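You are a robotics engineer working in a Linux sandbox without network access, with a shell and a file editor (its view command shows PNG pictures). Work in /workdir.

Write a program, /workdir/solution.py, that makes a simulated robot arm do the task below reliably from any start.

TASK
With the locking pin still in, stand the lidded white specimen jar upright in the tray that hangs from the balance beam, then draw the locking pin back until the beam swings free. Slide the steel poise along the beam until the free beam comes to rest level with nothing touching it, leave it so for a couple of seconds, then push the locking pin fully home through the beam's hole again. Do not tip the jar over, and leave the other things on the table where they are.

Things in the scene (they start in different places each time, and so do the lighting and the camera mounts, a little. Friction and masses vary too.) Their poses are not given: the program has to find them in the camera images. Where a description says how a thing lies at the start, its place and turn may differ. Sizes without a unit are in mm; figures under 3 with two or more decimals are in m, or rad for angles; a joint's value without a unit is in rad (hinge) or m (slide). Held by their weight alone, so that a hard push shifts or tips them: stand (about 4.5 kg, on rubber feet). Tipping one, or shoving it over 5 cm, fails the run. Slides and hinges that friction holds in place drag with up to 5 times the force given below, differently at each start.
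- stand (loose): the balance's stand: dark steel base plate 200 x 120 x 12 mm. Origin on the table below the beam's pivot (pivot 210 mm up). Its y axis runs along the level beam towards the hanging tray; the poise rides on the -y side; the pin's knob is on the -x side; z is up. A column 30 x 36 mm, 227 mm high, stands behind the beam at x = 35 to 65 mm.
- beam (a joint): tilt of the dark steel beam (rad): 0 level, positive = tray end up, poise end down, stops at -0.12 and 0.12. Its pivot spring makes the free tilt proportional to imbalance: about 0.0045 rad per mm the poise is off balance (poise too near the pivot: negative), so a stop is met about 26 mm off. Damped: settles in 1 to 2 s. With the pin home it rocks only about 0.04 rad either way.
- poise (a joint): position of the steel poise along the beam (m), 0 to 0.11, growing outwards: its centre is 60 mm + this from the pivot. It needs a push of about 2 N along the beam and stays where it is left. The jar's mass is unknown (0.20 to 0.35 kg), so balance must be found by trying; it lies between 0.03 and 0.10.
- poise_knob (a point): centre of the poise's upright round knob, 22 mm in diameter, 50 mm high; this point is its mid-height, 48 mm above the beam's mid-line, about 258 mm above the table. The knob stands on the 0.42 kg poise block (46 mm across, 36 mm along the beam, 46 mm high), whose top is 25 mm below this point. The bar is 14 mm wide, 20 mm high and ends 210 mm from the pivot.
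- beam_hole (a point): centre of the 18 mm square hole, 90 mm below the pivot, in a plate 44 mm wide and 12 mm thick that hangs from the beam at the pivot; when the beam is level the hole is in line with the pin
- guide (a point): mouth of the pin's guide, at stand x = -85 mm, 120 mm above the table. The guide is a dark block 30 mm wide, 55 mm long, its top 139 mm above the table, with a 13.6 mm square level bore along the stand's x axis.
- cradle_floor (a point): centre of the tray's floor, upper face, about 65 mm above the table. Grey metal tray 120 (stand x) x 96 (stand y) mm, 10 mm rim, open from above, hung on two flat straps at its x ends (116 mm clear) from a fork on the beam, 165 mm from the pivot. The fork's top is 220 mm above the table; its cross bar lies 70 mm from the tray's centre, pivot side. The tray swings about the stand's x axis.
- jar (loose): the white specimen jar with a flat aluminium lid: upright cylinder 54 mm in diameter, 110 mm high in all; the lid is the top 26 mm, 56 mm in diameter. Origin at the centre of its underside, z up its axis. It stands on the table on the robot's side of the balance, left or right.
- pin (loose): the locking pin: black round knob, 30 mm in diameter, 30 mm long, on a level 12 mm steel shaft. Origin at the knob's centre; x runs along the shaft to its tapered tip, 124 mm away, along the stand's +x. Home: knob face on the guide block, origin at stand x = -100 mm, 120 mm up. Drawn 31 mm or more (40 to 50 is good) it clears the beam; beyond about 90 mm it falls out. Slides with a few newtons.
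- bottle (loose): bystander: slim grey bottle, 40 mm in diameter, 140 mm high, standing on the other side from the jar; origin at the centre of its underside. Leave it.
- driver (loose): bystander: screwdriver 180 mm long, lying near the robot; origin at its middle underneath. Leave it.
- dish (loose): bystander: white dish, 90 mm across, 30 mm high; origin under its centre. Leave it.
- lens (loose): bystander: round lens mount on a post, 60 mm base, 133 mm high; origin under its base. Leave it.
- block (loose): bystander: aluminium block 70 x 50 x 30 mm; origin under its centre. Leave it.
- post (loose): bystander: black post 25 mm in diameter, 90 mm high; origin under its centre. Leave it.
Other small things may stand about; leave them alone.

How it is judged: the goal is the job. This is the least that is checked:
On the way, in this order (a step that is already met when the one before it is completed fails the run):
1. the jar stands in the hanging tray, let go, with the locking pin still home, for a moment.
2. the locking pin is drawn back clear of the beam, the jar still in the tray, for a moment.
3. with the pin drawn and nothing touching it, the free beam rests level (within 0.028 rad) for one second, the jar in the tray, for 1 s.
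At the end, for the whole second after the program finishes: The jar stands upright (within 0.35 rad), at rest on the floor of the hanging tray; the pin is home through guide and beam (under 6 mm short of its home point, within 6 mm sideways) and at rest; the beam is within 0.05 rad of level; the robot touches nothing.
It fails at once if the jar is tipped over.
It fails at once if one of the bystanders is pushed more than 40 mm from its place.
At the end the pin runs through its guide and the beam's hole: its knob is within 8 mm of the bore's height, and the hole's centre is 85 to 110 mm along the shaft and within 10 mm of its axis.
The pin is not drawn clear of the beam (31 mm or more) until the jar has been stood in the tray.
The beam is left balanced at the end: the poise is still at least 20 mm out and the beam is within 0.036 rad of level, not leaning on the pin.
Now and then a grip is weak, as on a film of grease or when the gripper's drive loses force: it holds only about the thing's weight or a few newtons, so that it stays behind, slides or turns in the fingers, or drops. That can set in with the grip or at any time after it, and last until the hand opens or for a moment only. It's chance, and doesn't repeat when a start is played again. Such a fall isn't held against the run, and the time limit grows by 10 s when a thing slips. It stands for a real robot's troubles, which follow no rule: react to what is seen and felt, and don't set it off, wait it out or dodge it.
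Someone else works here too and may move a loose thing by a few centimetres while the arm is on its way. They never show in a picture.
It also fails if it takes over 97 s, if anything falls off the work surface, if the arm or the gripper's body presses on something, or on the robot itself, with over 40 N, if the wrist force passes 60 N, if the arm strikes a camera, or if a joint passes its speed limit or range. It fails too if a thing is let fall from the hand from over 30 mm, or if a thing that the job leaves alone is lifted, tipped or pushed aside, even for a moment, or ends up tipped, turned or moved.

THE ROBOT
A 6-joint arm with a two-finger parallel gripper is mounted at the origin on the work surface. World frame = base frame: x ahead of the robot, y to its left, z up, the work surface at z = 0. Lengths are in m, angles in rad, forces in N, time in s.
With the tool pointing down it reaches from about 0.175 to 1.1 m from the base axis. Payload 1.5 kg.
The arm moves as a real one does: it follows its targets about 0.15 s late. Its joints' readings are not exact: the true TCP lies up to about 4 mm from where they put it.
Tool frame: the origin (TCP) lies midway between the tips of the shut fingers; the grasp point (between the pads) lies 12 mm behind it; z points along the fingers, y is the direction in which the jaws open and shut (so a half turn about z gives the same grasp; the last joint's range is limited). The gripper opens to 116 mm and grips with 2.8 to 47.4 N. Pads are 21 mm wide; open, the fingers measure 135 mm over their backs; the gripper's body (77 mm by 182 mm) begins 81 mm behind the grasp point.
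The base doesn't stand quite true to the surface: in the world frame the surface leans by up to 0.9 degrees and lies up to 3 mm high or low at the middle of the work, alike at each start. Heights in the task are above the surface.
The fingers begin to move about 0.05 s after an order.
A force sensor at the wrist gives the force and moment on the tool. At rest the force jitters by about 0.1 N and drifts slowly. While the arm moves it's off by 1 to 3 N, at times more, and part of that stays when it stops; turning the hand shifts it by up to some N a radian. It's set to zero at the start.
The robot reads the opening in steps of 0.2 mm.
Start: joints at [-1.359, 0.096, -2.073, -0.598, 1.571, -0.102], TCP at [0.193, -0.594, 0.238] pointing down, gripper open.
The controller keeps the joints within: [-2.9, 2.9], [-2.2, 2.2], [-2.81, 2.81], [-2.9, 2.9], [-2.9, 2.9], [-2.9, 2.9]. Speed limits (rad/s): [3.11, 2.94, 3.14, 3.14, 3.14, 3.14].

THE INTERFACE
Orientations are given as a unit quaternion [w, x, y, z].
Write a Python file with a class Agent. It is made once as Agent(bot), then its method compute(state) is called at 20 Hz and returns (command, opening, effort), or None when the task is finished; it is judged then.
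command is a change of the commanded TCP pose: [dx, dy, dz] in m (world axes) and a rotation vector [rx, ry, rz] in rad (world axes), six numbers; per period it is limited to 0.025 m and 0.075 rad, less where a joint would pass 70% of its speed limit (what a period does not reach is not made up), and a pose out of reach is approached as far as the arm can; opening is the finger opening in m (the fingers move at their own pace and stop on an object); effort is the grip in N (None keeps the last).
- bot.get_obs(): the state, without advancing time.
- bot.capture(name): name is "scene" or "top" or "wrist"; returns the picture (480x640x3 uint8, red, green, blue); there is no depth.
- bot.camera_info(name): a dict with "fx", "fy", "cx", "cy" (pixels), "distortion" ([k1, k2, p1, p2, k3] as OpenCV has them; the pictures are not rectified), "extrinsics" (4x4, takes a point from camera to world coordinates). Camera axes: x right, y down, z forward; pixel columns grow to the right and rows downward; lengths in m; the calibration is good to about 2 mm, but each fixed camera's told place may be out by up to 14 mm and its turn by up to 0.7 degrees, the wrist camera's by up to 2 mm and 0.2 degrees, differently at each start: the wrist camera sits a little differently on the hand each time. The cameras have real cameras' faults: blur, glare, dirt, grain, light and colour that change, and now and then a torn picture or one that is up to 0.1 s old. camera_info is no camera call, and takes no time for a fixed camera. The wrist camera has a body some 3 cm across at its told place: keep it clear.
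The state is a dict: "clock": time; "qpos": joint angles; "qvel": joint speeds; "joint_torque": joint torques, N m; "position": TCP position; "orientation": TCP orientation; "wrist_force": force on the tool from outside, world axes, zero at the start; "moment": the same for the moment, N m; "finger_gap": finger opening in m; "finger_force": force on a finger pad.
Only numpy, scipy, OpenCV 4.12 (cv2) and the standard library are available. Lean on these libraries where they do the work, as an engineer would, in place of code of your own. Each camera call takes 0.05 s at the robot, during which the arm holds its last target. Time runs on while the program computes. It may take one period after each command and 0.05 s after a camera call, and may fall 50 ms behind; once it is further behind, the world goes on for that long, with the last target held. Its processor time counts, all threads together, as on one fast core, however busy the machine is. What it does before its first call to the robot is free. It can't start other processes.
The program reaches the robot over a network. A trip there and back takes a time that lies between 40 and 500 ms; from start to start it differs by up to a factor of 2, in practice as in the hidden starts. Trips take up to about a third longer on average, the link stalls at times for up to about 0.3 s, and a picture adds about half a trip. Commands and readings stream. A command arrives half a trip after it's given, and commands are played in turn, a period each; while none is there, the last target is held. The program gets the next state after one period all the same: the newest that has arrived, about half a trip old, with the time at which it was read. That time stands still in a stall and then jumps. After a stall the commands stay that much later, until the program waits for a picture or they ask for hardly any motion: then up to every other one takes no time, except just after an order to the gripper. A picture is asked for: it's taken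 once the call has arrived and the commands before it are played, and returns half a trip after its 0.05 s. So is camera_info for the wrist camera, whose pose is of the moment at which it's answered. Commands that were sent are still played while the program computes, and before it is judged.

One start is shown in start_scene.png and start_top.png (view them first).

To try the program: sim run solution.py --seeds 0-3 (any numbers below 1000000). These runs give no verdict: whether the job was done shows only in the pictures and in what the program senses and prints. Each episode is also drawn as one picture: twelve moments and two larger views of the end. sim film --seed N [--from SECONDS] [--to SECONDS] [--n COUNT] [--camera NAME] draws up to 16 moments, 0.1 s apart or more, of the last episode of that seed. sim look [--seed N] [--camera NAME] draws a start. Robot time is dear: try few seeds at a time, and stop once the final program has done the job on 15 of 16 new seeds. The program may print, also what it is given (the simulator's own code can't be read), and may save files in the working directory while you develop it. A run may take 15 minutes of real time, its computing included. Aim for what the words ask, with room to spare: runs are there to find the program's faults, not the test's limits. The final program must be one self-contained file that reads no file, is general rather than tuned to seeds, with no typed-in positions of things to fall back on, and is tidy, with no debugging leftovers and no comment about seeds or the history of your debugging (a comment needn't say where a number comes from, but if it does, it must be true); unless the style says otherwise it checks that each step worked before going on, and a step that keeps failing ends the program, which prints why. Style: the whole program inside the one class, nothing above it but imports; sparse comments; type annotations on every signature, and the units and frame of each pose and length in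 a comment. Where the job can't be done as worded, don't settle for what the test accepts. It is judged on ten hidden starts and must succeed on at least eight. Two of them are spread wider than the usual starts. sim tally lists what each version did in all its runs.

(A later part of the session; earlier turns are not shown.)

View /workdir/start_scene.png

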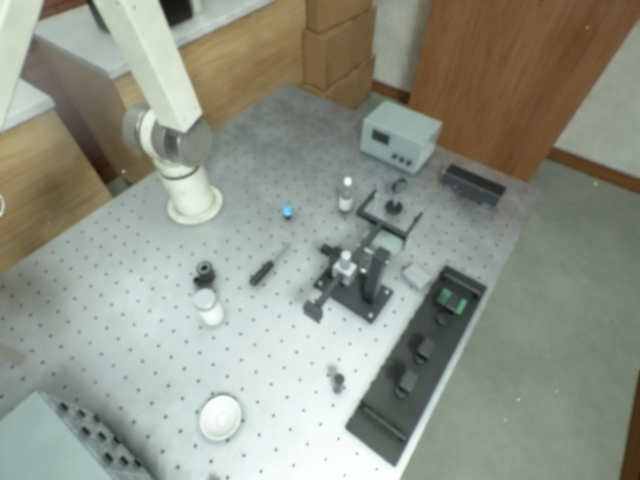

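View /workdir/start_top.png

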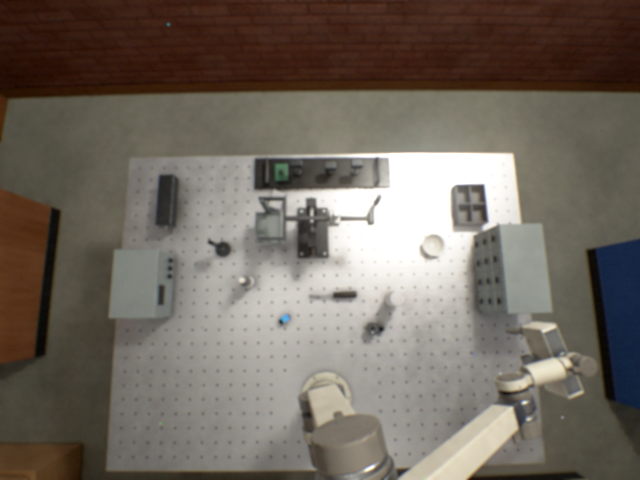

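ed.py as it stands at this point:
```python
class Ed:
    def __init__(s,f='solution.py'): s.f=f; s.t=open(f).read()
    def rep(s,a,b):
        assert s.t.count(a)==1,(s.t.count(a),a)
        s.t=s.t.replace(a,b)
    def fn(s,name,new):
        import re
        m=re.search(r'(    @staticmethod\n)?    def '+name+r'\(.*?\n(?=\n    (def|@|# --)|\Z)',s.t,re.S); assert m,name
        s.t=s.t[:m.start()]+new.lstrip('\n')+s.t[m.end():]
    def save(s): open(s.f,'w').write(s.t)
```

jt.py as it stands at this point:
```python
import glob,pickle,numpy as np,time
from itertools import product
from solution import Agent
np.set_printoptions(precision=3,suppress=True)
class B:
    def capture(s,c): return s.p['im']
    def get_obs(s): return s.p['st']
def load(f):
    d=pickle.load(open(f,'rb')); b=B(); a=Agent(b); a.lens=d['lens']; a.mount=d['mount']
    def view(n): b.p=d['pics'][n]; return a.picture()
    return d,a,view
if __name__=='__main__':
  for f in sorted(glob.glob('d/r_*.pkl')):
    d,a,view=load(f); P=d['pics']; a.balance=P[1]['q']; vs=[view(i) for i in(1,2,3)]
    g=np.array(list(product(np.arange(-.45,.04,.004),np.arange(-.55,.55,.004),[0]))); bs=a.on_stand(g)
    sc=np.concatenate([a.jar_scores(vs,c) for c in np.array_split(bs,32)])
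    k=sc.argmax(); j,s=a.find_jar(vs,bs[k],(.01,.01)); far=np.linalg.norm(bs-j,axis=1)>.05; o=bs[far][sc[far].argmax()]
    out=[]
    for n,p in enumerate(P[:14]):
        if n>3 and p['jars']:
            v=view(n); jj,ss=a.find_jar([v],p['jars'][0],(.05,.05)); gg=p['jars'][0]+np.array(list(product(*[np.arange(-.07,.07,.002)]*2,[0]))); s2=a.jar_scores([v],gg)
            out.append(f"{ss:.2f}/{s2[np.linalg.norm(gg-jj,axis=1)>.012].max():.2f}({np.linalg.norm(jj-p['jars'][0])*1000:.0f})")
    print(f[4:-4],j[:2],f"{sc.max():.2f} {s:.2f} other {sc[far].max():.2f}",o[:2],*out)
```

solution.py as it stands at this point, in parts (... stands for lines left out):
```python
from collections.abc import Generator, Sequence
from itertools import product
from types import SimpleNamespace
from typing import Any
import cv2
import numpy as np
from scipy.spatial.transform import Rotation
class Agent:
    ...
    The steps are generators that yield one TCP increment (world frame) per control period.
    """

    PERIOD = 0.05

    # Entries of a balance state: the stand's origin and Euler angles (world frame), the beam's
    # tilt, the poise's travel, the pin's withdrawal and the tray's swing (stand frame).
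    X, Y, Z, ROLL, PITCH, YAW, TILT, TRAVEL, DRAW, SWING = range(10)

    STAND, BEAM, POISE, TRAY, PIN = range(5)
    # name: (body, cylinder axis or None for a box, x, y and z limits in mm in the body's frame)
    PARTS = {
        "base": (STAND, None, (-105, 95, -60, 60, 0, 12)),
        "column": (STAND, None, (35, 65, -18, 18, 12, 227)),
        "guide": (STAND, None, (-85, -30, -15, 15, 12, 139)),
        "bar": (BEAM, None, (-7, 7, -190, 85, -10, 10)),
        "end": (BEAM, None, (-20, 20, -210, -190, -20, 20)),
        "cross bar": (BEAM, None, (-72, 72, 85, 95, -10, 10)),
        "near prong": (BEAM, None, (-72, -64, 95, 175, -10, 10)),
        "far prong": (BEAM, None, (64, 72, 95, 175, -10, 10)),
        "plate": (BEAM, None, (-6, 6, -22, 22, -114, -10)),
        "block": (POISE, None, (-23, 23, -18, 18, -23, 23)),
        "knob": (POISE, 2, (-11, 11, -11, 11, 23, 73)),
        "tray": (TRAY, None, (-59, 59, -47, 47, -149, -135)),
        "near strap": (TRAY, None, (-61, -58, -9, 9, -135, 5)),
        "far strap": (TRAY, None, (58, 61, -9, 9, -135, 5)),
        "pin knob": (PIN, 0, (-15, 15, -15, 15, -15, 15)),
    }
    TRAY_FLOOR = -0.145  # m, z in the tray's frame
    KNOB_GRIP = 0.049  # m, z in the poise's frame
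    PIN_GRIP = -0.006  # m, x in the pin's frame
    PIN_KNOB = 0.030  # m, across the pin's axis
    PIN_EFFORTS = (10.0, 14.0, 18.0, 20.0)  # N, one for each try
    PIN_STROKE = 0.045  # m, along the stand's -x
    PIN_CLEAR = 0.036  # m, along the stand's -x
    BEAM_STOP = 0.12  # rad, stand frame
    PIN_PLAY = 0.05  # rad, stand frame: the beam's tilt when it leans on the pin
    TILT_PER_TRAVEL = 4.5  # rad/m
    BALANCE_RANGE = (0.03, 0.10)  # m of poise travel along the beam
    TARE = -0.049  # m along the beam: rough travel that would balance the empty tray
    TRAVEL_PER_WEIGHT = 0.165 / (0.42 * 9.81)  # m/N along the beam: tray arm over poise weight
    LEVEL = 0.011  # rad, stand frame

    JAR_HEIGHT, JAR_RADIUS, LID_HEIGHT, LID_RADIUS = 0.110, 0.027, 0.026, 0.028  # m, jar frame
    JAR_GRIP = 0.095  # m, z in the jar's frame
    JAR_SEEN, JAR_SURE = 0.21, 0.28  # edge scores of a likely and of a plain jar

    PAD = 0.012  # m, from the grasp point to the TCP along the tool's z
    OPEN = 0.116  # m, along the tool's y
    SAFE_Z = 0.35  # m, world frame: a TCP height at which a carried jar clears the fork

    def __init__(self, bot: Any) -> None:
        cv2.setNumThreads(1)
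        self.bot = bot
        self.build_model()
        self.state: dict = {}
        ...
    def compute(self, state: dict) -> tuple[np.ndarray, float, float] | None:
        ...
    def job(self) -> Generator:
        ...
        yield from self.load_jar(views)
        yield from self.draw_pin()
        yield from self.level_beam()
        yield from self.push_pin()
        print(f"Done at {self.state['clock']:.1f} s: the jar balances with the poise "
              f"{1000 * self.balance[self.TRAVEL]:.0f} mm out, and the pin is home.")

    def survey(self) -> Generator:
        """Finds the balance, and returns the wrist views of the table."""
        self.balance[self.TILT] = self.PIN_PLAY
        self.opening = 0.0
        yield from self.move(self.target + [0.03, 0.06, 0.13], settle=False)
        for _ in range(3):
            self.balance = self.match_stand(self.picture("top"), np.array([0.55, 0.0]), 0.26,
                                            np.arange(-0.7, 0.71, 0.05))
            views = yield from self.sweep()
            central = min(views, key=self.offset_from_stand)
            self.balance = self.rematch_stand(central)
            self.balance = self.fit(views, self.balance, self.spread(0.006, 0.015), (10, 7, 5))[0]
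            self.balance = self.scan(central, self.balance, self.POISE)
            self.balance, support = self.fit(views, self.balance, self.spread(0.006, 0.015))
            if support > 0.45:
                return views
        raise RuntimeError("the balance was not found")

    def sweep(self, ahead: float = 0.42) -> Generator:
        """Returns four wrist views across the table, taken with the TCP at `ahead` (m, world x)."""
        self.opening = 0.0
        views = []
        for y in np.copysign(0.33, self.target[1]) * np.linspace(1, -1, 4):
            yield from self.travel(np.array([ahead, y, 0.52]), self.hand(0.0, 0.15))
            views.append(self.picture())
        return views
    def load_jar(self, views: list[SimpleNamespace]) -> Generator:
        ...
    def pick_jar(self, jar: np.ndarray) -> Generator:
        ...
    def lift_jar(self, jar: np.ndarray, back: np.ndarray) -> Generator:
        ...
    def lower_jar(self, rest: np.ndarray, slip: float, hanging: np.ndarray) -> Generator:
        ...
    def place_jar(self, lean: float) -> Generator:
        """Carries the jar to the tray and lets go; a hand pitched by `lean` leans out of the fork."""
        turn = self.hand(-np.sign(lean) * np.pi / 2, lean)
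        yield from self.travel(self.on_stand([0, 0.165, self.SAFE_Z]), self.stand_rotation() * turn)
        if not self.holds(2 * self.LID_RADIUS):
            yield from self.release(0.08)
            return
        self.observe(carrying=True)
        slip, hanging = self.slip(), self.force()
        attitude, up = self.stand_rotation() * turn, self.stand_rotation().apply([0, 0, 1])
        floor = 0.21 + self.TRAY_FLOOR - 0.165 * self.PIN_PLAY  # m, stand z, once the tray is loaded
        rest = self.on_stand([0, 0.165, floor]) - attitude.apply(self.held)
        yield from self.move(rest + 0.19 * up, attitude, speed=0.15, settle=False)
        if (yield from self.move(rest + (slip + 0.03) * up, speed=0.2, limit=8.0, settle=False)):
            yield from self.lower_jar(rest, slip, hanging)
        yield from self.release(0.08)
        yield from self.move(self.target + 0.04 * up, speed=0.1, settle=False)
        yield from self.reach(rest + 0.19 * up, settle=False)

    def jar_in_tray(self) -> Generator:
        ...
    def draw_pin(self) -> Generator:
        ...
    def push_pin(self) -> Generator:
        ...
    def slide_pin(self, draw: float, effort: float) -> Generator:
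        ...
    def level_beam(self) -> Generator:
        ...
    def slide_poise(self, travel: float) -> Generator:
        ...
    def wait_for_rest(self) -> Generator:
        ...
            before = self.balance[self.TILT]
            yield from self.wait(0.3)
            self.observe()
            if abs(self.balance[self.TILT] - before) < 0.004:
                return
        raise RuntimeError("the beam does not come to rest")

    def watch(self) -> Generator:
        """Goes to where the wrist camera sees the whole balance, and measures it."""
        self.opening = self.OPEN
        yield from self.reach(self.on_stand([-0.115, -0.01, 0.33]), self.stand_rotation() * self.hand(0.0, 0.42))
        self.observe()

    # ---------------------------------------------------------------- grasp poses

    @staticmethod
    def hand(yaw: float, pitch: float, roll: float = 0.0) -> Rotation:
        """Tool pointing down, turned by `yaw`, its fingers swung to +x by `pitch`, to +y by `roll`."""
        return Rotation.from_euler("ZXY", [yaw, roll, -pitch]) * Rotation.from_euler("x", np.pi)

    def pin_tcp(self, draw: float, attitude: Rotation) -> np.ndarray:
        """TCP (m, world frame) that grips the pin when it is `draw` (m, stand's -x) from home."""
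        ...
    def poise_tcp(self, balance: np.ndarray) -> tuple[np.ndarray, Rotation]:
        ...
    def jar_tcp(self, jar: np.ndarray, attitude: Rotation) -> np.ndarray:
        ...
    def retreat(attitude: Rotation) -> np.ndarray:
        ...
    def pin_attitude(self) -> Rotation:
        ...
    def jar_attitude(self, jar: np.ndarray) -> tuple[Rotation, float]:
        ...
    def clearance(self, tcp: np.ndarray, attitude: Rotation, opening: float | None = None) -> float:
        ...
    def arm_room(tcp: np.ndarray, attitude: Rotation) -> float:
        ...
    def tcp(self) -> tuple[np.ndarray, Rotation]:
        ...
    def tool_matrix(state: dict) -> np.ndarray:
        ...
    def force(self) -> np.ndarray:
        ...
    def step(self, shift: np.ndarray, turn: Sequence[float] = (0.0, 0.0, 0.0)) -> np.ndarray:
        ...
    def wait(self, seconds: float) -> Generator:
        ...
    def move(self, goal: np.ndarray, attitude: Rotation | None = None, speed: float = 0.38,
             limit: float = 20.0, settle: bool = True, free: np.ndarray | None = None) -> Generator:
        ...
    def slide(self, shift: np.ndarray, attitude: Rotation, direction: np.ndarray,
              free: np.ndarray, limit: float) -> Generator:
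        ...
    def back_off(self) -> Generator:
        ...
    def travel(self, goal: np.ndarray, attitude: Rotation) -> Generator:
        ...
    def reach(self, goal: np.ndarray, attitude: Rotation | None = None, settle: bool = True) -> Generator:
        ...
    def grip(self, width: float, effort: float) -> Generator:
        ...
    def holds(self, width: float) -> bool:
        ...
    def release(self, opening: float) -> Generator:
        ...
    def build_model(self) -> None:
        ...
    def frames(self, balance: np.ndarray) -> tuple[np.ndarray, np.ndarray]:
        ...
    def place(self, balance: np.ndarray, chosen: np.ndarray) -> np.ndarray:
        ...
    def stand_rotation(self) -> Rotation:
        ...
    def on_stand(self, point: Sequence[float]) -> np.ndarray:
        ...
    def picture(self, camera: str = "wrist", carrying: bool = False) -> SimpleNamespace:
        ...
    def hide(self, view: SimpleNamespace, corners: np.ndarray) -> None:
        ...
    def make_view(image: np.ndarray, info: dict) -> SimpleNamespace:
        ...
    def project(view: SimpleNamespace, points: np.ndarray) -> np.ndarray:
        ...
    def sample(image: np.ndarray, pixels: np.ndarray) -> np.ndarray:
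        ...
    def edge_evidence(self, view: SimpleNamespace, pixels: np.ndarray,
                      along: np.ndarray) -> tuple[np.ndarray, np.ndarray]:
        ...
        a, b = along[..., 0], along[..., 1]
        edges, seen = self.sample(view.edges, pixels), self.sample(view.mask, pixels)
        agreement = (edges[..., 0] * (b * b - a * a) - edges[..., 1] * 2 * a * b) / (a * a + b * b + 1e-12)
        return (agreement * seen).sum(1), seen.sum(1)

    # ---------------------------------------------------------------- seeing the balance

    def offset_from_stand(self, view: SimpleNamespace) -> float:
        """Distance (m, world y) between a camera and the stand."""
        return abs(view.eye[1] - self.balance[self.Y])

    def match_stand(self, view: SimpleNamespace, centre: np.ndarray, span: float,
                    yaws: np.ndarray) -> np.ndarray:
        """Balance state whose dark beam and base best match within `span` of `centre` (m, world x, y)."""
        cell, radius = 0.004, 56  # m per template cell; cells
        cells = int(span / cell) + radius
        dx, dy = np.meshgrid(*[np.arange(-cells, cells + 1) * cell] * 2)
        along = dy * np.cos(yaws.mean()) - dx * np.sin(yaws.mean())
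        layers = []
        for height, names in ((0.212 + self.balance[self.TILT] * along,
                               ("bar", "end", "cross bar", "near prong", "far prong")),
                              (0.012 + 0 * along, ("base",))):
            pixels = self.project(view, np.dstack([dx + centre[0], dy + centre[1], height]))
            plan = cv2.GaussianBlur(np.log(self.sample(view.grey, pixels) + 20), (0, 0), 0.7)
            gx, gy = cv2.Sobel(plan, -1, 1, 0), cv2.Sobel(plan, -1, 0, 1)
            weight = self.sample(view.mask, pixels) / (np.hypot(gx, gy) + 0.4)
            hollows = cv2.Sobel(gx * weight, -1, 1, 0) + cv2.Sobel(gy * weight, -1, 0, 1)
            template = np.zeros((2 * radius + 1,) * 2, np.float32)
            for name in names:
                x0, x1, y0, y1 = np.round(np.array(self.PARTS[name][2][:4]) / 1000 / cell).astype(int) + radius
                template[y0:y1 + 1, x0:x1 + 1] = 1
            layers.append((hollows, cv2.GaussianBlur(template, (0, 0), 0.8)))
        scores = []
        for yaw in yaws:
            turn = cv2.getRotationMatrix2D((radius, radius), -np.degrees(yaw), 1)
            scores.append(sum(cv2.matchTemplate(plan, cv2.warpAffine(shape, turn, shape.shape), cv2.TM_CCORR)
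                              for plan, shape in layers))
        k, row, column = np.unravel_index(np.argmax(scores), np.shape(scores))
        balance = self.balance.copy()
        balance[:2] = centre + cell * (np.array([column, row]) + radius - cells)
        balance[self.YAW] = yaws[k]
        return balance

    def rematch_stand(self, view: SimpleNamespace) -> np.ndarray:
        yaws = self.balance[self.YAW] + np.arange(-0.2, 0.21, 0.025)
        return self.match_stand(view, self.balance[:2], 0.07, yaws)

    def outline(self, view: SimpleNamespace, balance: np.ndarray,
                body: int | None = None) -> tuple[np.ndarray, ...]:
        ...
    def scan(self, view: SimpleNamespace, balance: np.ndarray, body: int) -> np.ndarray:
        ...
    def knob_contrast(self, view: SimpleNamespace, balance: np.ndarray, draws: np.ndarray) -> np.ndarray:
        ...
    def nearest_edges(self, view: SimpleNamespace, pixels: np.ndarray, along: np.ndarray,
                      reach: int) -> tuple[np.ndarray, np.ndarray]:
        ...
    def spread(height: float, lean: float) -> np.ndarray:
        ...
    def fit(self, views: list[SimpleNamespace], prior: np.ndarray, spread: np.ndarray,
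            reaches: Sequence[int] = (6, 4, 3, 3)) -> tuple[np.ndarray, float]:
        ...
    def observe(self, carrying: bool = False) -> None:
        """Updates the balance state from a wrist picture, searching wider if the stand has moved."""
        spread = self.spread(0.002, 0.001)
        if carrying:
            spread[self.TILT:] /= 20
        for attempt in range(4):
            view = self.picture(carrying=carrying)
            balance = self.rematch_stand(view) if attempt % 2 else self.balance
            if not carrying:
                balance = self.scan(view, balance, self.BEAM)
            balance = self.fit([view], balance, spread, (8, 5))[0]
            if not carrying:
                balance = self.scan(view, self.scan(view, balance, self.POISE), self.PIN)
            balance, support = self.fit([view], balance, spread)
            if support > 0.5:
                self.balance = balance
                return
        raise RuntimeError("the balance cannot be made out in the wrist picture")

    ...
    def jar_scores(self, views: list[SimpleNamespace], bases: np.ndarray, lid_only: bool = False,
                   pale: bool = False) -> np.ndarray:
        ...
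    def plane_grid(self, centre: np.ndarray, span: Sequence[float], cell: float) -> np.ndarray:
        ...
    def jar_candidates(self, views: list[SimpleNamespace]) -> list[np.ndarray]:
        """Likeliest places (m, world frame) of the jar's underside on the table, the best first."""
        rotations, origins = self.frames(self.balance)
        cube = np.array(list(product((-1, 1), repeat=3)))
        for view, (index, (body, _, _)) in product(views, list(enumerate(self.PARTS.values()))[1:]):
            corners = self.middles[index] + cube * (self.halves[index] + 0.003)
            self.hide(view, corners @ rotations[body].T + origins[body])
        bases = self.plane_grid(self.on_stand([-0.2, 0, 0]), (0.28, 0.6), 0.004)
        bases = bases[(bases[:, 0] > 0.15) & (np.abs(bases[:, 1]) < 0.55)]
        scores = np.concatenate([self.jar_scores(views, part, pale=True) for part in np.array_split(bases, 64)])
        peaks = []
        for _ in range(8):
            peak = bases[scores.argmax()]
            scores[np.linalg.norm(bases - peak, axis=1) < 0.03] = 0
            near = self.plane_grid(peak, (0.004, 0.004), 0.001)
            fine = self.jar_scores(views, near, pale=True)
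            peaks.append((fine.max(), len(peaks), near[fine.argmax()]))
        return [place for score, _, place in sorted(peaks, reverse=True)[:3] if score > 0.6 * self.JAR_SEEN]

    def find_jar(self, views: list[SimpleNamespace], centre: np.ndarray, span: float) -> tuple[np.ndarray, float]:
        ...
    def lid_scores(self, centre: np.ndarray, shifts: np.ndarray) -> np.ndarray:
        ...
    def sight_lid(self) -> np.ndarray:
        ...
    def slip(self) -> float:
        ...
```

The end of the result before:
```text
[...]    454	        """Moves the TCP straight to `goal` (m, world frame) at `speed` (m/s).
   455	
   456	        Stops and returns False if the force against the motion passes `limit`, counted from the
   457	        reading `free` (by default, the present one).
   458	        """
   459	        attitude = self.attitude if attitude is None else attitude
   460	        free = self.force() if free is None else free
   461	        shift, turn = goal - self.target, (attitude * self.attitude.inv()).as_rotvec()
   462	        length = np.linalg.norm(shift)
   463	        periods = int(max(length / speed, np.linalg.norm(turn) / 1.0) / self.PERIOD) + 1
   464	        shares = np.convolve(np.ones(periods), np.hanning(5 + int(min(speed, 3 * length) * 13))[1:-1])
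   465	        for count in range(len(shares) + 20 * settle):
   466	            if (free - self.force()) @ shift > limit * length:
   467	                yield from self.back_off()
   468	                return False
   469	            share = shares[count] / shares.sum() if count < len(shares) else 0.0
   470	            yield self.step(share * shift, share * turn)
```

```bash
cd /workdir; cat > e5.py <<'E'
from ed import Ed
e=Ed()
e.rep("SAFE_Z = 0.35  # m, world frame: a TCP height at which a carried jar clears the fork","SAFE_Z = 0.40  # m, world frame: a TCP height at which a carried jar clears the poise's knob")
e.fn('survey','''
    def survey(self) -> Generator:
        """Finds the balance, and returns the wrist views of the table."""
        unknown = np.zeros(10)
        unknown[self.TILT] = self.PIN_PLAY
        middle, span = np.array([0.58, 0.0]), 0.28  # m, world frame: the part of the table searched
        self.opening = 0.0
        overview = self.picture("top")
        yield from self.reach(self.target + [0.03, 0.06, 0.14], settle=False)  # m, world frame
        views = yield from self.sweep()
        spread = self.spread(0.006, 0.015)
        for rough in (overview, views[1], views[2]):
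            self.balance = self.match_stand(rough, unknown, middle, span, np.arange(-0.7, 0.71, 0.05))
            yield from self.travel(*self.watch_pose(0.05))
            close = self.picture()
            balance = self.fit(views + [close], self.rematch_stand(close), spread, (10, 7, 5))[0]
            self.balance, support = self.fit(views + [close], self.scan(close, balance, self.POISE), spread)
            if support > 0.48:
                return views
        raise RuntimeError("the balance was not found")
''')
e.fn('watch','''
    def watch(self) -> Generator:
        self.opening = self.OPEN
        yield from self.reach(*self.watch_pose())
        self.observe()

    def watch_pose(self, higher: float = 0.0) -> tuple[np.ndarray, Rotation]:
        """TCP pose (m, world frame) from which the whole balance is seen, raised by `higher` (m)."""
        return self.on_stand([-0.115, -0.01, 0.33 + higher]), self.stand_rotation() * self.hand(0.0, 0.42)
''')
e.rep('''    def offset_from_stand(self, view: SimpleNamespace) -> float:
        """Distance (m, world y) between a camera and the stand."""
        return abs(view.eye[1] - self.balance[self.Y])

''','')
e.rep("def match_stand(self, view: SimpleNamespace, centre: np.ndarray, span: float,","def match_stand(self, view: SimpleNamespace, prior: np.ndarray, centre: np.ndarray, span: float,")
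e.rep("0.212 + self.balance[self.TILT] * along","0.212 + prior[self.TILT] * along")
e.rep("        balance = self.balance.copy()\n        balance[:2] = centre","        balance = prior.copy()\n        balance[:2] = centre")
e.rep("self.match_stand(view, self.balance[:2], 0.07, yaws)","self.match_stand(view, self.balance, self.balance[:2], 0.07, yaws)  # m, world frame")
e.rep('''            if support > 0.5:
''','''            unmoved = np.linalg.norm((balance - self.balance)[:2]) < 0.005  # m, world frame
            if support > (0.38 if unmoved and attempt > 1 else 0.5):
''')
e.rep('''        return [place for score, _, place in sorted(peaks, reverse=True)[:3] if score > 0.6 * self.JAR_SEEN]''','''        least = max(0.7 * self.JAR_SEEN, 0.8 * max(peaks)[0])
        return [place for score, _, place in sorted(peaks, reverse=True)[:3] if score > least]''')
e.rep('''        yield from self.move(rest + 0.19 * up, attitude, speed=0.15, settle=False)
        if (yield from self.move(rest + (slip + 0.03) * up, speed=0.2, limit=8.0, settle=False)):
''','''        yield from self.move(rest + 0.21 * up, attitude, speed=0.2, settle=False)
        free_way = yield from self.move(rest + (slip + 0.03) * up, speed=0.2, limit=8.0, settle=False)
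        if free_way and self.holds(2 * self.LID_RADIUS):
''')
e.rep("    X, Y, Z, ROLL, PITCH, YAW, TILT, TRAVEL, DRAW, SWING","    X, Y, Z, ROLL, PITCH, YAW, TILT, TRAVEL, DRAW, SWING")
e.save()
E
python3 e5.py; cat > pl.py <<'E'
from jt import *
from scipy.spatial.transform import Rotation as R
d,a,view=load('d/r_515_-129.pkl')
def eu(t): return ((a.stand_rotation().inv()*t)*R.from_euler('x',np.pi)).as_euler('ZXY').round(2)
for x,yaw in product((.45,.47,.49,.52),(-.3,0,.3)):
    a.balance=np.array([x,0,.003,0,-.015,yaw,-.058,.01,0,0]); t=a.pin_attitude()
    print(x,yaw,eu(t),round(a.clearance(a.pin_tcp(0,t),t),3),round(a.arm_room(a.pin_tcp(.05,t),t)+.014,3),round(a.arm_room(*a.watch_pose()),3))
a.balance=np.array([.52,-.1,.003,0,-.015,0,.055,.01,0,0])
for y in (-.3,-.22,-.15,-.1,.12,.17,.25,.3):
    o=[]
    for x in(-.16,-.12,-.095,-.06,-.03,0,.03):
        if .1<y<.245 and x>-.09: continue
        try: t,l=a.jar_attitude(a.on_stand([x,y,0])); o.append(f"{x}:{eu(t)[0]:.1f}/{l:.1f}/{1e3*a.clearance(a.jar_tcp(a.on_stand([x,y,0]),t),t,.106):.0f}")
        except RuntimeError: o.append(f"{x}:NONE")
    print(y,*o)
E
python3 pl.py; sed -n '470,$p' solution.py
```

```text
0.45 -0.3 [-0.    0.06  0.15] -0.001 0.011 0.035
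0.45 0 [-0.    0.12  0.15] 0.004 0.014 0.031
0.45 0.3 [-0.    0.3  -0.05] 0.018 0.015 0.055
0.47 -0.3 [-0.    0.12  0.1 ] 0.005 0.011 0.043
0.47 0 [-0.    0.12  0.1 ] 0.005 0.017 0.038
0.47 0.3 [-0.   0.3 -0.1] 0.025 0.019 0.061
0.49 -0.3 [-0.    0.18  0.05] 0.007 0.011 0.053
0.49 0 [-0.    0.18  0.  ] 0.01 0.009 0.047
0.49 0.3 [-0.   0.3 -0.1] 0.025 0.036 0.069
0.52 -0.3 [-0.    0.24 -0.05] 0.018 0.009 0.07
0.52 0 [-0.   0.3 -0.1] 0.025 0.015 0.063
0.52 0.3 [-0.    0.24 -0.2 ] 0.026 0.029 0.084
-0.3 -0.16:-0.0/0.0/99 -0.12:-0.0/0.0/61 -0.095:-0.0/0.0/36 -0.06:0.3/0.0/26 -0.03:0.9/0.0/31 0:-1.2/0.0/37 0.03:-0.9/0.0/37
-0.22 -0.16:-0.0/0.0/61 -0.12:-0.0/0.0/31 -0.095:-0.0/0.0/27 -0.06:-0.0/0.3/27 -0.03:-0.0/0.6/24 0:0.6/0.8/21 0.03:0.0/-0.6/24
-0.15 -0.16:-0.0/0.0/65 -0.12:-0.0/0.0/37 -0.095:-0.0/0.0/32 -0.06:-0.0/0.3/24 -0.03:-0.0/0.6/21 0:0.0/-1.0/26 0.03:0.0/-0.6/21
-0.1 -0.16:-0.0/0.0/42 -0.12:-0.0/0.0/21 -0.095:-0.0/0.3/27 -0.06:-0.0/0.4/24 -0.03:0.3/0.8/13 0:-0.3/-1.1/13 0.03:-0.3/-0.9/21
0.12 -0.16:-0.3/0.0/20 -0.12:-0.0/0.0/9 -0.095:NONE
0.17 -0.16:-0.6/0.0/21 -0.12:-0.6/0.3/22 -0.095:-0.0/0.3/15
0.25 -0.16:-0.0/0.0/49 -0.12:-0.3/0.0/29 -0.095:-0.6/0.0/22 -0.06:1.5/0.0/27 -0.03:-1.5/0.0/24 0:-1.5/0.0/26 0.03:-1.5/0.0/22
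0.3 -0.16:-0.0/0.0/60 -0.12:-0.0/0.0/35 -0.095:-0.0/0.0/34 -0.06:-0.0/0.0/31 -0.03:-0.0/0.0/31 0:-0.0/0.0/31 0.03:-0.0/0.0/31
        shares = np.convolve(np.ones(periods), np.hanning(5 + int(min(speed, 3 * length) * 13))[1:-1])
        for count in range(len(shares) + 20 * settle):
            if (free - self.force()) @ shift > limit * length:
                yield from self.back_off()
                return False
            share = shares[count] / shares.sum() if count < len(shares) else 0.0
            yield self.step(share * shift, share * turn)
            arrived = np.linalg.norm(self.tcp()[0] - self.target) < 0.003
            if count > len(shares) + 3 and arrived and np.abs(self.state["qvel"]).max() < 0.02:
                break
        return True

    def slide(self, shift: np.ndarray, attitude: Rotation, direction: np.ndarray,
              free: np.ndarray, limit: float) -> Generator:
        """Drags a guided thing by `shift` (m, world frame), measured along its guide's `direction`.

        The arm yields under load, so the target runs ahead as far as needed, and gives way to side
        forces. Stops early if the drag, counted from the reading `free`, passes `limit`.
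        """
        goal = self.tcp()[0] + shift
        direction = direction * np.sign(shift @ direction)
        length = max(shift @ direction, 0.001)
        across, turn = shift - length * direction, (attitude * self.attitude.inv()).as_rotvec()
        sent, clock = 0.0, None
        for _ in range(160):
            force = self.force() - free
            left = (goal - self.tcp()[0]) @ direction
            if left < 0.001 or sent > length + 0.015 or -force @ direction > limit:
                break
            if self.state["clock"] == clock:  # the link has stalled
                yield np.zeros(6)
                continue
            clock = self.state["clock"]
            side = force - (force @ direction) * direction
            speed = np.clip(min(1.6 * left, 0.008 + 5 * sent), 0.005, 0.045)
            advance = self.PERIOD * speed * np.clip(1.5 - np.linalg.norm(side) / 8, 0.15, 1.0)
            give = 0.00003 * (side - np.clip(side, -1.5, 1.5))
            share = np.clip(length - sent, 0.0, advance) / length
            sent += advance
            yield self.step(advance * direction + share * across + give, share * turn)
        yield from self.wait(0.1)

    def back_off(self) -> Generator:
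        """Takes back the motion that was commanded beyond a contact."""
        excess = self.tcp()[0] - self.target
        periods = int(np.linalg.norm(excess) / 0.012) + 1
        for _ in range(periods):
            yield self.step(excess / periods)
        yield from self.wait(0.3)

    def travel(self, goal: np.ndarray, attitude: Rotation) -> Generator:
        """Moves the TCP to `goal` (m, world frame), over the top of things unless it is close."""
        if np.linalg.norm((goal - self.target)[:2]) > 0.05 or (attitude * self.attitude.inv()).magnitude() > 0.2:
            if self.target[2] < self.SAFE_Z - 0.03:
                yield from self.reach(np.append(self.target[:2], self.SAFE_Z), settle=False)
            if goal[2] < self.SAFE_Z - 0.03:
                yield from self.reach(np.append(goal[:2], self.SAFE_Z), attitude, settle=False)
        yield from self.reach(goal, attitude)

    def reach(self, goal: np.ndarray, attitude: Rotation | None = None, settle: bool = True) -> Generator:
        """Moves the TCP through free space to `goal` (m, world frame)."""
        attitude = self.attitude if attitude is None else attitude
        for _ in range(3):
            if not (yield from self.move(goal, attitude, settle=settle)):
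                raise RuntimeError("the hand ran into something")
            if not settle or np.linalg.norm(self.tcp()[0] - goal) < 0.006:
                return
            # The controller drops what the joints could not do in time.
            self.target, self.attitude = self.tcp()
        raise RuntimeError("a pose is out of the arm's reach")

    def grip(self, width: float, effort: float) -> Generator:
        """Closes gently on a thing `width` (m, tool y) wide; returns whether it is held with `effort`."""
        for again in (True, True, False):
            self.opening, self.effort = 0.0, 6.0
            for _ in range(30):
                yield np.zeros(6)
                if self.state["finger_gap"] < width + 0.004:
                    break
            self.effort = effort
            for count in range(14):
                yield np.zeros(6)
                if count > 4 and self.state["finger_force"] > 0.8 * effort:
                    return self.holds(width)
            if not self.holds(width):
                break
            print("The grip is weak.")
            if again:
                yield from self.release(width + 0.025)
        return False

    def holds(self, width: float) -> bool:
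        """Whether the fingers are `width` (m, tool y) apart on something."""
        return abs(self.state["finger_gap"] - width) < 0.005

    def release(self, opening: float) -> Generator:
        """Opens the fingers to `opening` (m, tool y)."""
        self.opening = opening
        for _ in range(25):
            yield np.zeros(6)
            if self.state["finger_gap"] > opening - 0.008:
                return
        raise RuntimeError("the fingers do not open")

    # ---------------------------------------------------------------- model of the balance

    def build_model(self) -> None:
        """Samples the parts' edges: points (m), directions and face normals in the bodies' frames."""
        limits = np.array([part[2] for part in self.PARTS.values()]) / 1000
        self.middles = (limits[:, 1::2] + limits[:, ::2]) / 2
        self.halves = (limits[:, 1::2] - limits[:, ::2]) / 2
        rows = []
        for index, (body, axis, _) in enumerate(self.PARTS.values()):
            sides, axis = (4, 2) if axis is None else (16, axis)
            angles = 2 * np.pi * np.arange(sides) / sides
            faces = np.roll(np.c_[np.cos(angles), np.sin(angles), 0 * angles], axis - 2, axis=1)
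            corners = (faces + np.roll(faces, 1, axis=0)) / (1 + np.cos(2 * np.pi / sides))
            end = np.eye(3)[axis]
            spacing = 0.003 if body in (self.POISE, self.PIN) else 0.006
            for k in range(sides):
                edges = [(corners[k] - end, corners[k] + end, faces[k - 1], sides == 4)]
                edges += [(corners[k] + e, corners[(k + 1) % sides] + e, e, True) for e in (end, -end)]
                for a, b, other_face, sharp in edges:
                    a, b = (self.middles[index] + c * self.halves[index] for c in (a, b))
                    length = np.linalg.norm(b - a)
                    count = max(1, int(length / spacing))
                    rows += [np.r_[index, body, sharp, a + (b - a) * (i + 0.5) / count,
                                   (b - a) / length, faces[k], other_face] for i in range(count)]
        table = np.array(rows)
        self.part, self.body, self.sharp = table[:, 0].astype(int), table[:, 1].astype(int), table[:, 2] > 0
        self.points, self.directions, self.face_a, self.face_b = np.split(table[:, 3:], 4, axis=1)

    def frames(self, balance: np.ndarray) -> tuple[np.ndarray, np.ndarray]:
        """Rotation matrices and origins (m, world frame) of the balance's five bodies."""
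        stand = Rotation.from_euler("xyz", balance[self.ROLL:self.YAW + 1]).as_matrix()
        beam, tray = (stand @ cv2.Rodrigues(np.array([balance[k], 0, 0]))[0] for k in (self.TILT, self.SWING))
        origin = balance[:3]
        pivot = origin + 0.21 * stand[:, 2]
        origins = [origin, pivot, pivot - (0.06 + balance[self.TRAVEL]) * beam[:, 1],
                   pivot + 0.165 * beam[:, 1], origin + stand @ [-0.1 - balance[self.DRAW], 0, 0.12]]
        return np.array([stand, beam, beam, tray, stand]), np.array(origins)

    def place(self, balance: np.ndarray, chosen: np.ndarray) -> np.ndarray:
        """The chosen edge points (m, world frame)."""
        rotations, origins = self.frames(balance)
        body = self.body[chosen]
        return np.einsum("nij,nj->ni", rotations[body], self.points[chosen]) + origins[body]

    def stand_rotation(self) -> Rotation:
        return Rotation.from_euler("xyz", self.balance[self.ROLL:self.YAW + 1])

    def on_stand(self, point: Sequence[float]) -> np.ndarray:
        """`point` (m, stand frame) in the world frame."""
        return self.balance[:3] + self.stand_rotation().apply(point)

    # ---------------------------------------------------------------- pictures

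    def picture(self, camera: str = "wrist", carrying: bool = False) -> SimpleNamespace:
        image = self.bot.capture(camera)
        self.state = self.bot.get_obs()
        if camera != "wrist":
            return self.make_view(image, self.bot.camera_info(camera))
        tool = self.tool_matrix(self.state)
        view = self.make_view(image, {**self.lens, "extrinsics": tool @ self.mount})
        view.mask[374:] = 0  # the gripper's body
        half = self.state["finger_gap"] / 2
        # Corners (m, tool frame) of one finger and of a carried jar.
        finger = np.array([(x, half + y, z) for x in (-0.012, 0.012)
                           for y, z in ((-0.002, 0.002), (0.009, 0.002), (-0.002, -0.085), (0.015, -0.085))])
        jar = self.held + np.array(list(product((-0.03, 0.03), (-0.03, 0.03), (0.0, 0.115)))) @ tool[:3, :3]
        for corners in [finger, finger * [1, -1, 1]] + [jar] * carrying:
            self.hide(view, corners @ tool[:3, :3].T + tool[:3, 3])
        return view

    def hide(self, view: SimpleNamespace, corners: np.ndarray) -> None:
        """Masks out the convex thing with these `corners` (m, world frame)."""
        cv2.fillConvexPoly(view.mask, cv2.convexHull(self.project(view, corners).astype(np.int32)), 0)

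    @staticmethod
    def make_view(image: np.ndarray, info: dict) -> SimpleNamespace:
        """A rectified grey picture with its edge field and its camera's pose (m, world frame)."""
        matrix = np.array([[info["fx"], 0, info["cx"]], [0, info["fy"], info["cy"]], [0, 0, 1]])
        grey = cv2.undistort(cv2.cvtColor(image, cv2.COLOR_RGB2GRAY), matrix, np.array(info["distortion"]))
        grey = cv2.GaussianBlur(grey.astype(np.float32), (0, 0), 0.8)
        soft = np.log(cv2.GaussianBlur(grey, (0, 0), 0.8) + 20)
        gx, gy = cv2.Sobel(soft, -1, 1, 0) / 8, cv2.Sobel(soft, -1, 0, 1) / 8
        peak = cv2.dilate(gx * gx + gy * gy, np.ones((5, 5), np.uint8))
        # Doubled gradient angles, so that an edge counts alike with either side the darker.
        edges = np.dstack([gx * gx - gy * gy, 2 * gx * gy]) / (peak + 0.008 ** 2)[..., None]
        surround = cv2.resize(cv2.medianBlur(grey[::4, ::4].astype(np.uint8), 41), grey.shape[::-1])
        pale = np.clip(4 * (grey + 5) / (surround + 5.0) - 1.4, 0, 1).astype(np.float32)
        mask = np.zeros(grey.shape, np.uint8)
        mask[6:-6, 6:-6] = 1
        pose = np.array(info["extrinsics"])
        return SimpleNamespace(grey=grey, edges=edges, pale=pale, mask=mask, axes=pose[:3, :3], eye=pose[:3, 3],
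                               focal=matrix.diagonal()[:2], centre=matrix[:2, 2])

    @staticmethod
    def project(view: SimpleNamespace, points: np.ndarray) -> np.ndarray:
        """Pixels of `points` (m, world frame)."""
        seen = (points - view.eye) @ view.axes
        return seen[..., :2] / np.maximum(seen[..., 2:], 0.01) * view.focal + view.centre

    @staticmethod
    def sample(image: np.ndarray, pixels: np.ndarray) -> np.ndarray:
        return cv2.remap(image, pixels.astype(np.float32), None, cv2.INTER_LINEAR)

    def edge_evidence(self, view: SimpleNamespace, pixels: np.ndarray,
                      along: np.ndarray) -> tuple[np.ndarray, np.ndarray]:
        """For each row of pixels: the summed agreement with edges running `along`, and the count in view."""
        a, b = along[..., 0], along[..., 1]
        edges, seen = self.sample(view.edges, pixels), self.sample(view.mask, pixels)
        agreement = (edges[..., 0] * (b * b - a * a) - edges[..., 1] * 2 * a * b) / (a * a + b * b + 1e-12)
        return (agreement * seen).sum(1), seen.sum(1)

    # ---------------------------------------------------------------- seeing the balance

    def match_stand(self, view: SimpleNamespace, prior: np.ndarray, centre: np.ndarray, span: float,
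                    yaws: np.ndarray) -> np.ndarray:
        """Balance state whose dark beam and base best match within `span` of `centre` (m, world x, y)."""
        cell, radius = 0.004, 56  # m per template cell; cells
        cells = int(span / cell) + radius
        dx, dy = np.meshgrid(*[np.arange(-cells, cells + 1) * cell] * 2)
        along = dy * np.cos(yaws.mean()) - dx * np.sin(yaws.mean())
        layers = []
        for height, names in ((0.212 + prior[self.TILT] * along,
                               ("bar", "end", "cross bar", "near prong", "far prong")),
                              (0.012 + 0 * along, ("base",))):
            pixels = self.project(view, np.dstack([dx + centre[0], dy + centre[1], height]))
            plan = cv2.GaussianBlur(np.log(self.sample(view.grey, pixels) + 20), (0, 0), 0.7)
            gx, gy = cv2.Sobel(plan, -1, 1, 0), cv2.Sobel(plan, -1, 0, 1)
            weight = self.sample(view.mask, pixels) / (np.hypot(gx, gy) + 0.4)
            hollows = cv2.Sobel(gx * weight, -1, 1, 0) + cv2.Sobel(gy * weight, -1, 0, 1)
            template = np.zeros((2 * radius + 1,) * 2, np.float32)
            for name in names:
                x0, x1, y0, y1 = np.round(np.array(self.PARTS[name][2][:4]) / 1000 / cell).astype(int) + radius
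                template[y0:y1 + 1, x0:x1 + 1] = 1
            layers.append((hollows, cv2.GaussianBlur(template, (0, 0), 0.8)))
        scores = []
        for yaw in yaws:
            turn = cv2.getRotationMatrix2D((radius, radius), -np.degrees(yaw), 1)
            scores.append(sum(cv2.matchTemplate(plan, cv2.warpAffine(shape, turn, shape.shape), cv2.TM_CCORR)
                              for plan, shape in layers))
        k, row, column = np.unravel_index(np.argmax(scores), np.shape(scores))
        balance = prior.copy()
        balance[:2] = centre + cell * (np.array([column, row]) + radius - cells)
        balance[self.YAW] = yaws[k]
        return balance

    def rematch_stand(self, view: SimpleNamespace) -> np.ndarray:
        yaws = self.balance[self.YAW] + np.arange(-0.2, 0.21, 0.025)
        return self.match_stand(view, self.balance, self.balance[:2], 0.07, yaws)  # m, world frame

    def outline(self, view: SimpleNamespace, balance: np.ndarray,
                body: int | None = None) -> tuple[np.ndarray, ...]:
        """Visible edge points: indices, pixels, directions in the picture, and which are silhouettes.

        For a single `body` the other parts are not taken to hide it.
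        """
        rotations, origins = self.frames(balance)
        eyes = np.einsum("bij,bi->bj", rotations, view.eye - origins)
        rays = eyes[self.body] - self.points
        front_a, front_b = (rays * self.face_a).sum(1) > 0, (rays * self.face_b).sum(1) > 0
        shown = (front_a != front_b) | (front_a & self.sharp)
        chosen = np.flatnonzero(shown if body is None else shown & (self.body == body))
        points = self.place(balance, chosen)
        if body is None:
            clear = self.sample(view.mask, self.project(view, points)[None])[0] > 0
            for index, (owner, _, _) in enumerate(self.PARTS.values()):
                start = (points - origins[owner]) @ rotations[owner] - self.middles[index]
                ray = eyes[owner] - self.middles[index] - start + 1e-12
                low, high = ((side * (self.halves[index] + 0.0002) - start) / ray for side in (-1, 1))
                enter, leave = np.minimum(low, high).max(1), np.maximum(low, high).min(1)
                clear &= (self.part[chosen] == index) | (np.maximum(enter, 0) > leave - 0.002)
            chosen, points = chosen[clear], points[clear]
        pixels = self.project(view, points)
        ahead = points + 0.001 * np.einsum("nij,nj->ni", rotations[self.body[chosen]], self.directions[chosen])
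        along = self.project(view, ahead) - pixels
        return chosen, pixels, along / np.linalg.norm(along, axis=1)[:, None], (front_a != front_b)[chosen]

    def scan(self, view: SimpleNamespace, balance: np.ndarray, body: int) -> np.ndarray:
        """Balance state with the joint that moves `body` set to the best match over its whole range."""
        entry, values = {self.BEAM: (self.TILT, np.arange(-0.135, 0.136, 0.0075)),
                         self.POISE: (self.TRAVEL, np.arange(-0.003, 0.114, 0.0015)),
                         self.PIN: (self.DRAW, np.arange(-0.001, 0.07, 0.001))}[body]
        trials = np.tile(balance, (len(values), 1))
        trials[:, entry] = values
        scores = np.zeros(len(values))
        for index, trial in enumerate(trials):
            _, pixels, along, _ = self.outline(view, trial, body)
            total, count = self.edge_evidence(view, pixels[None], along[None])
            scores[index] = total[0] / (count[0] + 10)
        if body == self.PIN:
            scores += 0.35 * self.knob_contrast(view, balance, values)
            scores += 0.08 * (np.abs(values - balance[entry]) < 0.004)
        return trials[scores.argmax()]

    def knob_contrast(self, view: SimpleNamespace, balance: np.ndarray, draws: np.ndarray) -> np.ndarray:
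        """How much darker than the table at its ends the pin's knob looks at `draws` (m, stand's -x)."""
        rotations, origins = self.frames(balance)
        knobs = origins[self.PIN] - np.outer(draws - balance[self.DRAW], rotations[self.PIN][:, 0])
        shades = []
        for limits in ((-22, -17), (-13.5, -9), (-13, 13), (9, 13.5), (17, 22)):  # mm, x in the pin's frame
            patch = np.array(list(product(np.linspace(*limits, 7), np.linspace(-12, 12, 9), [0]))) / 1000
            pixels = self.project(view, knobs[:, None] + patch @ rotations[self.PIN].T)
            shades.append(np.log(self.sample(view.grey, pixels) + 20).mean(1))
        behind, rear, whole, front, ahead = shades
        at_rear, at_front = behind - (rear + whole) / 2, ahead - (front + whole) / 2
        return (at_rear + 0.5 * np.maximum(at_front, 0)) / max(at_rear.max(), 0.05)

    def nearest_edges(self, view: SimpleNamespace, pixels: np.ndarray, along: np.ndarray,
                      reach: int) -> tuple[np.ndarray, np.ndarray]:
        """Offsets (pixels) across `along` to the likeliest edges within `reach`, and their weights."""
        steps = np.arange(-reach - 2, reach + 3)
        across = np.c_[-along[:, 1], along[:, 0]]
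        lines = pixels[:, None] + steps[None, :, None] * across[:, None]
        profile = np.mean([self.sample(view.grey, lines + k * along[:, None]) for k in (-2, 0, 2)], axis=0)
        slope = np.abs(profile[:, 2:] - profile[:, :-2]) / 2 / (profile.mean(1)[:, None] + 20)
        left, middle, right, steps = slope[:, :-2], slope[:, 1:-1], slope[:, 2:], steps[2:-2]
        strength = np.where((middle >= left) & (middle > right) & (middle > 0.008), middle / (middle + 0.04), 0)
        best = np.arange(len(pixels)), (strength * np.exp(-0.5 * (steps / (0.6 * reach)) ** 2)).argmax(1)
        bend = np.minimum(left[best] - 2 * middle[best] + right[best], -1e-9)
        return steps[best[1]] + np.clip(0.5 * (left[best] - right[best]) / bend, -0.5, 0.5), strength[best]

    @staticmethod
    def spread(height: float, lean: float) -> np.ndarray:
        """How far a fit may move each entry of a balance state; `height` in m, `lean` in rad (world)."""
        return np.array([0.02, 0.02, height, lean, lean, 0.05, 0.05, 0.01, 0.005, 0.05])

    def fit(self, views: list[SimpleNamespace], prior: np.ndarray, spread: np.ndarray,
            reaches: Sequence[int] = (6, 4, 3, 3)) -> tuple[np.ndarray, float]:
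        """Balance state pulled onto the pictures' edges, and the share of its outline that lies on one."""
        balance, support = prior.copy(), 0.0
        for reach in reaches:
            rows = []
            for view in views:
                chosen, pixels, along, silhouette = self.outline(view, balance)
                if len(chosen) < 50:
                    continue
                offsets, weights = self.nearest_edges(view, pixels, along, reach)
                across = np.c_[-along[:, 1], along[:, 0]]
                slopes = [((self.project(view, self.place(balance + nudge, chosen)) - pixels) * across).sum(1)
                          for nudge in 1e-5 * np.eye(10)]
                rows.append(np.c_[np.transpose(slopes) / 1e-5, offsets, weights * np.where(silhouette, 1, 0.4)])
            if not rows:
                return prior, 0.0
            table = np.vstack(rows)
            jacobian, offsets, weights = table[:, :10], table[:, 10], table[:, 11]
            change = np.zeros(10)
            for _ in range(4):
                robust = weights / 9 / (1 + (4 * (offsets - jacobian @ change) / reach) ** 2)
                change = np.linalg.solve(jacobian.T @ (jacobian * robust[:, None]) + np.diag(spread ** -2),
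                                         jacobian.T @ (robust * offsets) + (prior - balance) / spread ** 2)
            balance += change
            support = float(np.mean((weights > 0) & (np.abs(offsets - jacobian @ change) < 1.2)))
        return balance, support

    def observe(self, carrying: bool = False) -> None:
        """Updates the balance state from a wrist picture, searching wider if the stand has moved."""
        spread = self.spread(0.002, 0.001)
        if carrying:
            spread[self.TILT:] /= 20
        for attempt in range(4):
            view = self.picture(carrying=carrying)
            balance = self.rematch_stand(view) if attempt % 2 else self.balance
            if not carrying:
                balance = self.scan(view, balance, self.BEAM)
            balance = self.fit([view], balance, spread, (8, 5))[0]
            if not carrying:
                balance = self.scan(view, self.scan(view, balance, self.POISE), self.PIN)
            balance, support = self.fit([view], balance, spread)
            unmoved = np.linalg.norm((balance - self.balance)[:2]) < 0.005  # m, world frame
            if support > (0.38 if unmoved and attempt > 1 else 0.5):
                self.balance = balance
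                return
        raise RuntimeError("the balance cannot be made out in the wrist picture")

    # ---------------------------------------------------------------- seeing the jar

    def jar_scores(self, views: list[SimpleNamespace], bases: np.ndarray, lid_only: bool = False,
                   pale: bool = False) -> np.ndarray:
        """Edge scores of upright jars with their undersides at `bases` (m, world frame).

        With `pale`, dark lids count for less; close up the lid may mirror the dark hand.
        """
        # Outline points: angle from the side facing the camera (rad), radius and height (m, jar frame).
        rim = [(a, self.LID_RADIUS, self.JAR_HEIGHT) for a in np.linspace(0, 2 * np.pi, 28, endpoint=False)]
        arcs = [(a, r, z) for a in np.linspace(-1.1, 1.1, 7)
                for r, z in ((self.JAR_RADIUS, 0.0), (self.LID_RADIUS, self.JAR_HEIGHT - self.LID_HEIGHT))]
        flanks = [(a, self.JAR_RADIUS, z) for a in (-1.5, 1.5) for z in np.linspace(0.01, 0.1, 7)]
        angle, radius, height = np.array(rim if lid_only else rim + arcs + flanks).T
        upright = np.arange(len(angle)) >= len(rim + arcs)
        total, count = np.zeros(len(bases)), np.zeros(len(bases))
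        for view in views:
            facing = np.arctan2(view.eye[1] - bases[:, 1], view.eye[0] - bases[:, 0])[:, None] + angle
            cos, sin = np.cos(facing), np.sin(facing)
            points = bases[:, None] + np.dstack([radius * cos, radius * sin, height + 0 * cos])
            tangent = np.where(upright[:, None], [0, 0, 1], np.dstack([-sin, cos, 0 * cos]))
            pixels = self.project(view, points)
            evidence, seen = self.edge_evidence(view, pixels, self.project(view, points + 0.001 * tangent) - pixels)
            if pale:
                lid = pixels[:, :len(rim):2]
                lid = 0.6 * lid + 0.4 * lid.mean(1, keepdims=True)
                shown = self.sample(view.mask, lid)
                evidence *= ((self.sample(view.pale, lid) * shown).sum(1) + 0.5) / (shown.sum(1) + 0.5)
            total, count = total + evidence, count + seen
        whole = len(angle) * len(views)
        return total / np.sqrt(np.maximum(count, 0.25 * whole) * whole)

    def plane_grid(self, centre: np.ndarray, span: Sequence[float], cell: float) -> np.ndarray:
        """Points (m, world frame) `cell` apart within `span` (m, stand x and y) of `centre`."""
        grid = list(product(*(np.arange(-s, s + cell / 2, cell) for s in span), [0.0]))
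        return centre + self.stand_rotation().apply(grid)

    def jar_candidates(self, views: list[SimpleNamespace]) -> list[np.ndarray]:
        """Likeliest places (m, world frame) of the jar's underside on the table, the best first."""
        rotations, origins = self.frames(self.balance)
        cube = np.array(list(product((-1, 1), repeat=3)))
        for view, (index, (body, _, _)) in product(views, list(enumerate(self.PARTS.values()))[1:]):
            corners = self.middles[index] + cube * (self.halves[index] + 0.003)
            self.hide(view, corners @ rotations[body].T + origins[body])
        bases = self.plane_grid(self.on_stand([-0.2, 0, 0]), (0.28, 0.6), 0.004)
        bases = bases[(bases[:, 0] > 0.15) & (np.abs(bases[:, 1]) < 0.55)]
        scores = np.concatenate([self.jar_scores(views, part, pale=True) for part in np.array_split(bases, 64)])
        peaks = []
        for _ in range(8):
            peak = bases[scores.argmax()]
            scores[np.linalg.norm(bases - peak, axis=1) < 0.03] = 0
            near = self.plane_grid(peak, (0.004, 0.004), 0.001)
            fine = self.jar_scores(views, near, pale=True)
            peaks.append((fine.max(), len(peaks), near[fine.argmax()]))
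        least = max(0.7 * self.JAR_SEEN, 0.8 * max(peaks)[0])
        return [place for score, _, place in sorted(peaks, reverse=True)[:3] if score > least]

    def find_jar(self, views: list[SimpleNamespace], centre: np.ndarray, span: float) -> tuple[np.ndarray, float]:
        """Underside and score of the best jar within `span` of `centre` (m, world frame)."""
        bases = self.plane_grid(centre, (span, span), 0.0015)
        scores = np.concatenate([self.jar_scores(views, part) for part in np.array_split(bases, 8)])
        bases = np.vstack([self.plane_grid(base, (0.0005, 0.0005), 0.0005) for base in bases[np.argsort(scores)[-20:]]])
        scores = self.jar_scores(views, bases)
        return bases[scores.argmax()], float(scores.max())

    def lid_scores(self, centre: np.ndarray, shifts: np.ndarray) -> np.ndarray:
        """Edge scores of the gripped jar's lid, its underside at `centre` (m, tool frame) plus `shifts` (m, world)."""
        view = self.picture()
        position, attitude = self.tcp()
        return self.jar_scores([view], position + attitude.apply(centre) + shifts, lid_only=True)

    def sight_lid(self) -> np.ndarray:
        """The gripped jar's underside (m, tool frame) as its lid shows it."""
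        shifts = 0.001 * np.array(list(product(range(-4, 5), range(-4, 5), range(-6, 4))))
        return self.held + self.attitude.inv().apply(shifts[self.lid_scores(self.held, shifts).argmax()])

    def slip(self) -> float:
        """How far (m, world z) the jar has plainly slid down in the fingers since it was gripped."""
        drops = np.arange(-0.004, 0.027, 0.001)
        scores = self.lid_scores(self.held_seen, np.outer(drops, [0, 0, -1]))
        return float(drops[scores.argmax()]) if scores.max() > scores[drops < 0.0055].max() + 0.1 else 0.0
```

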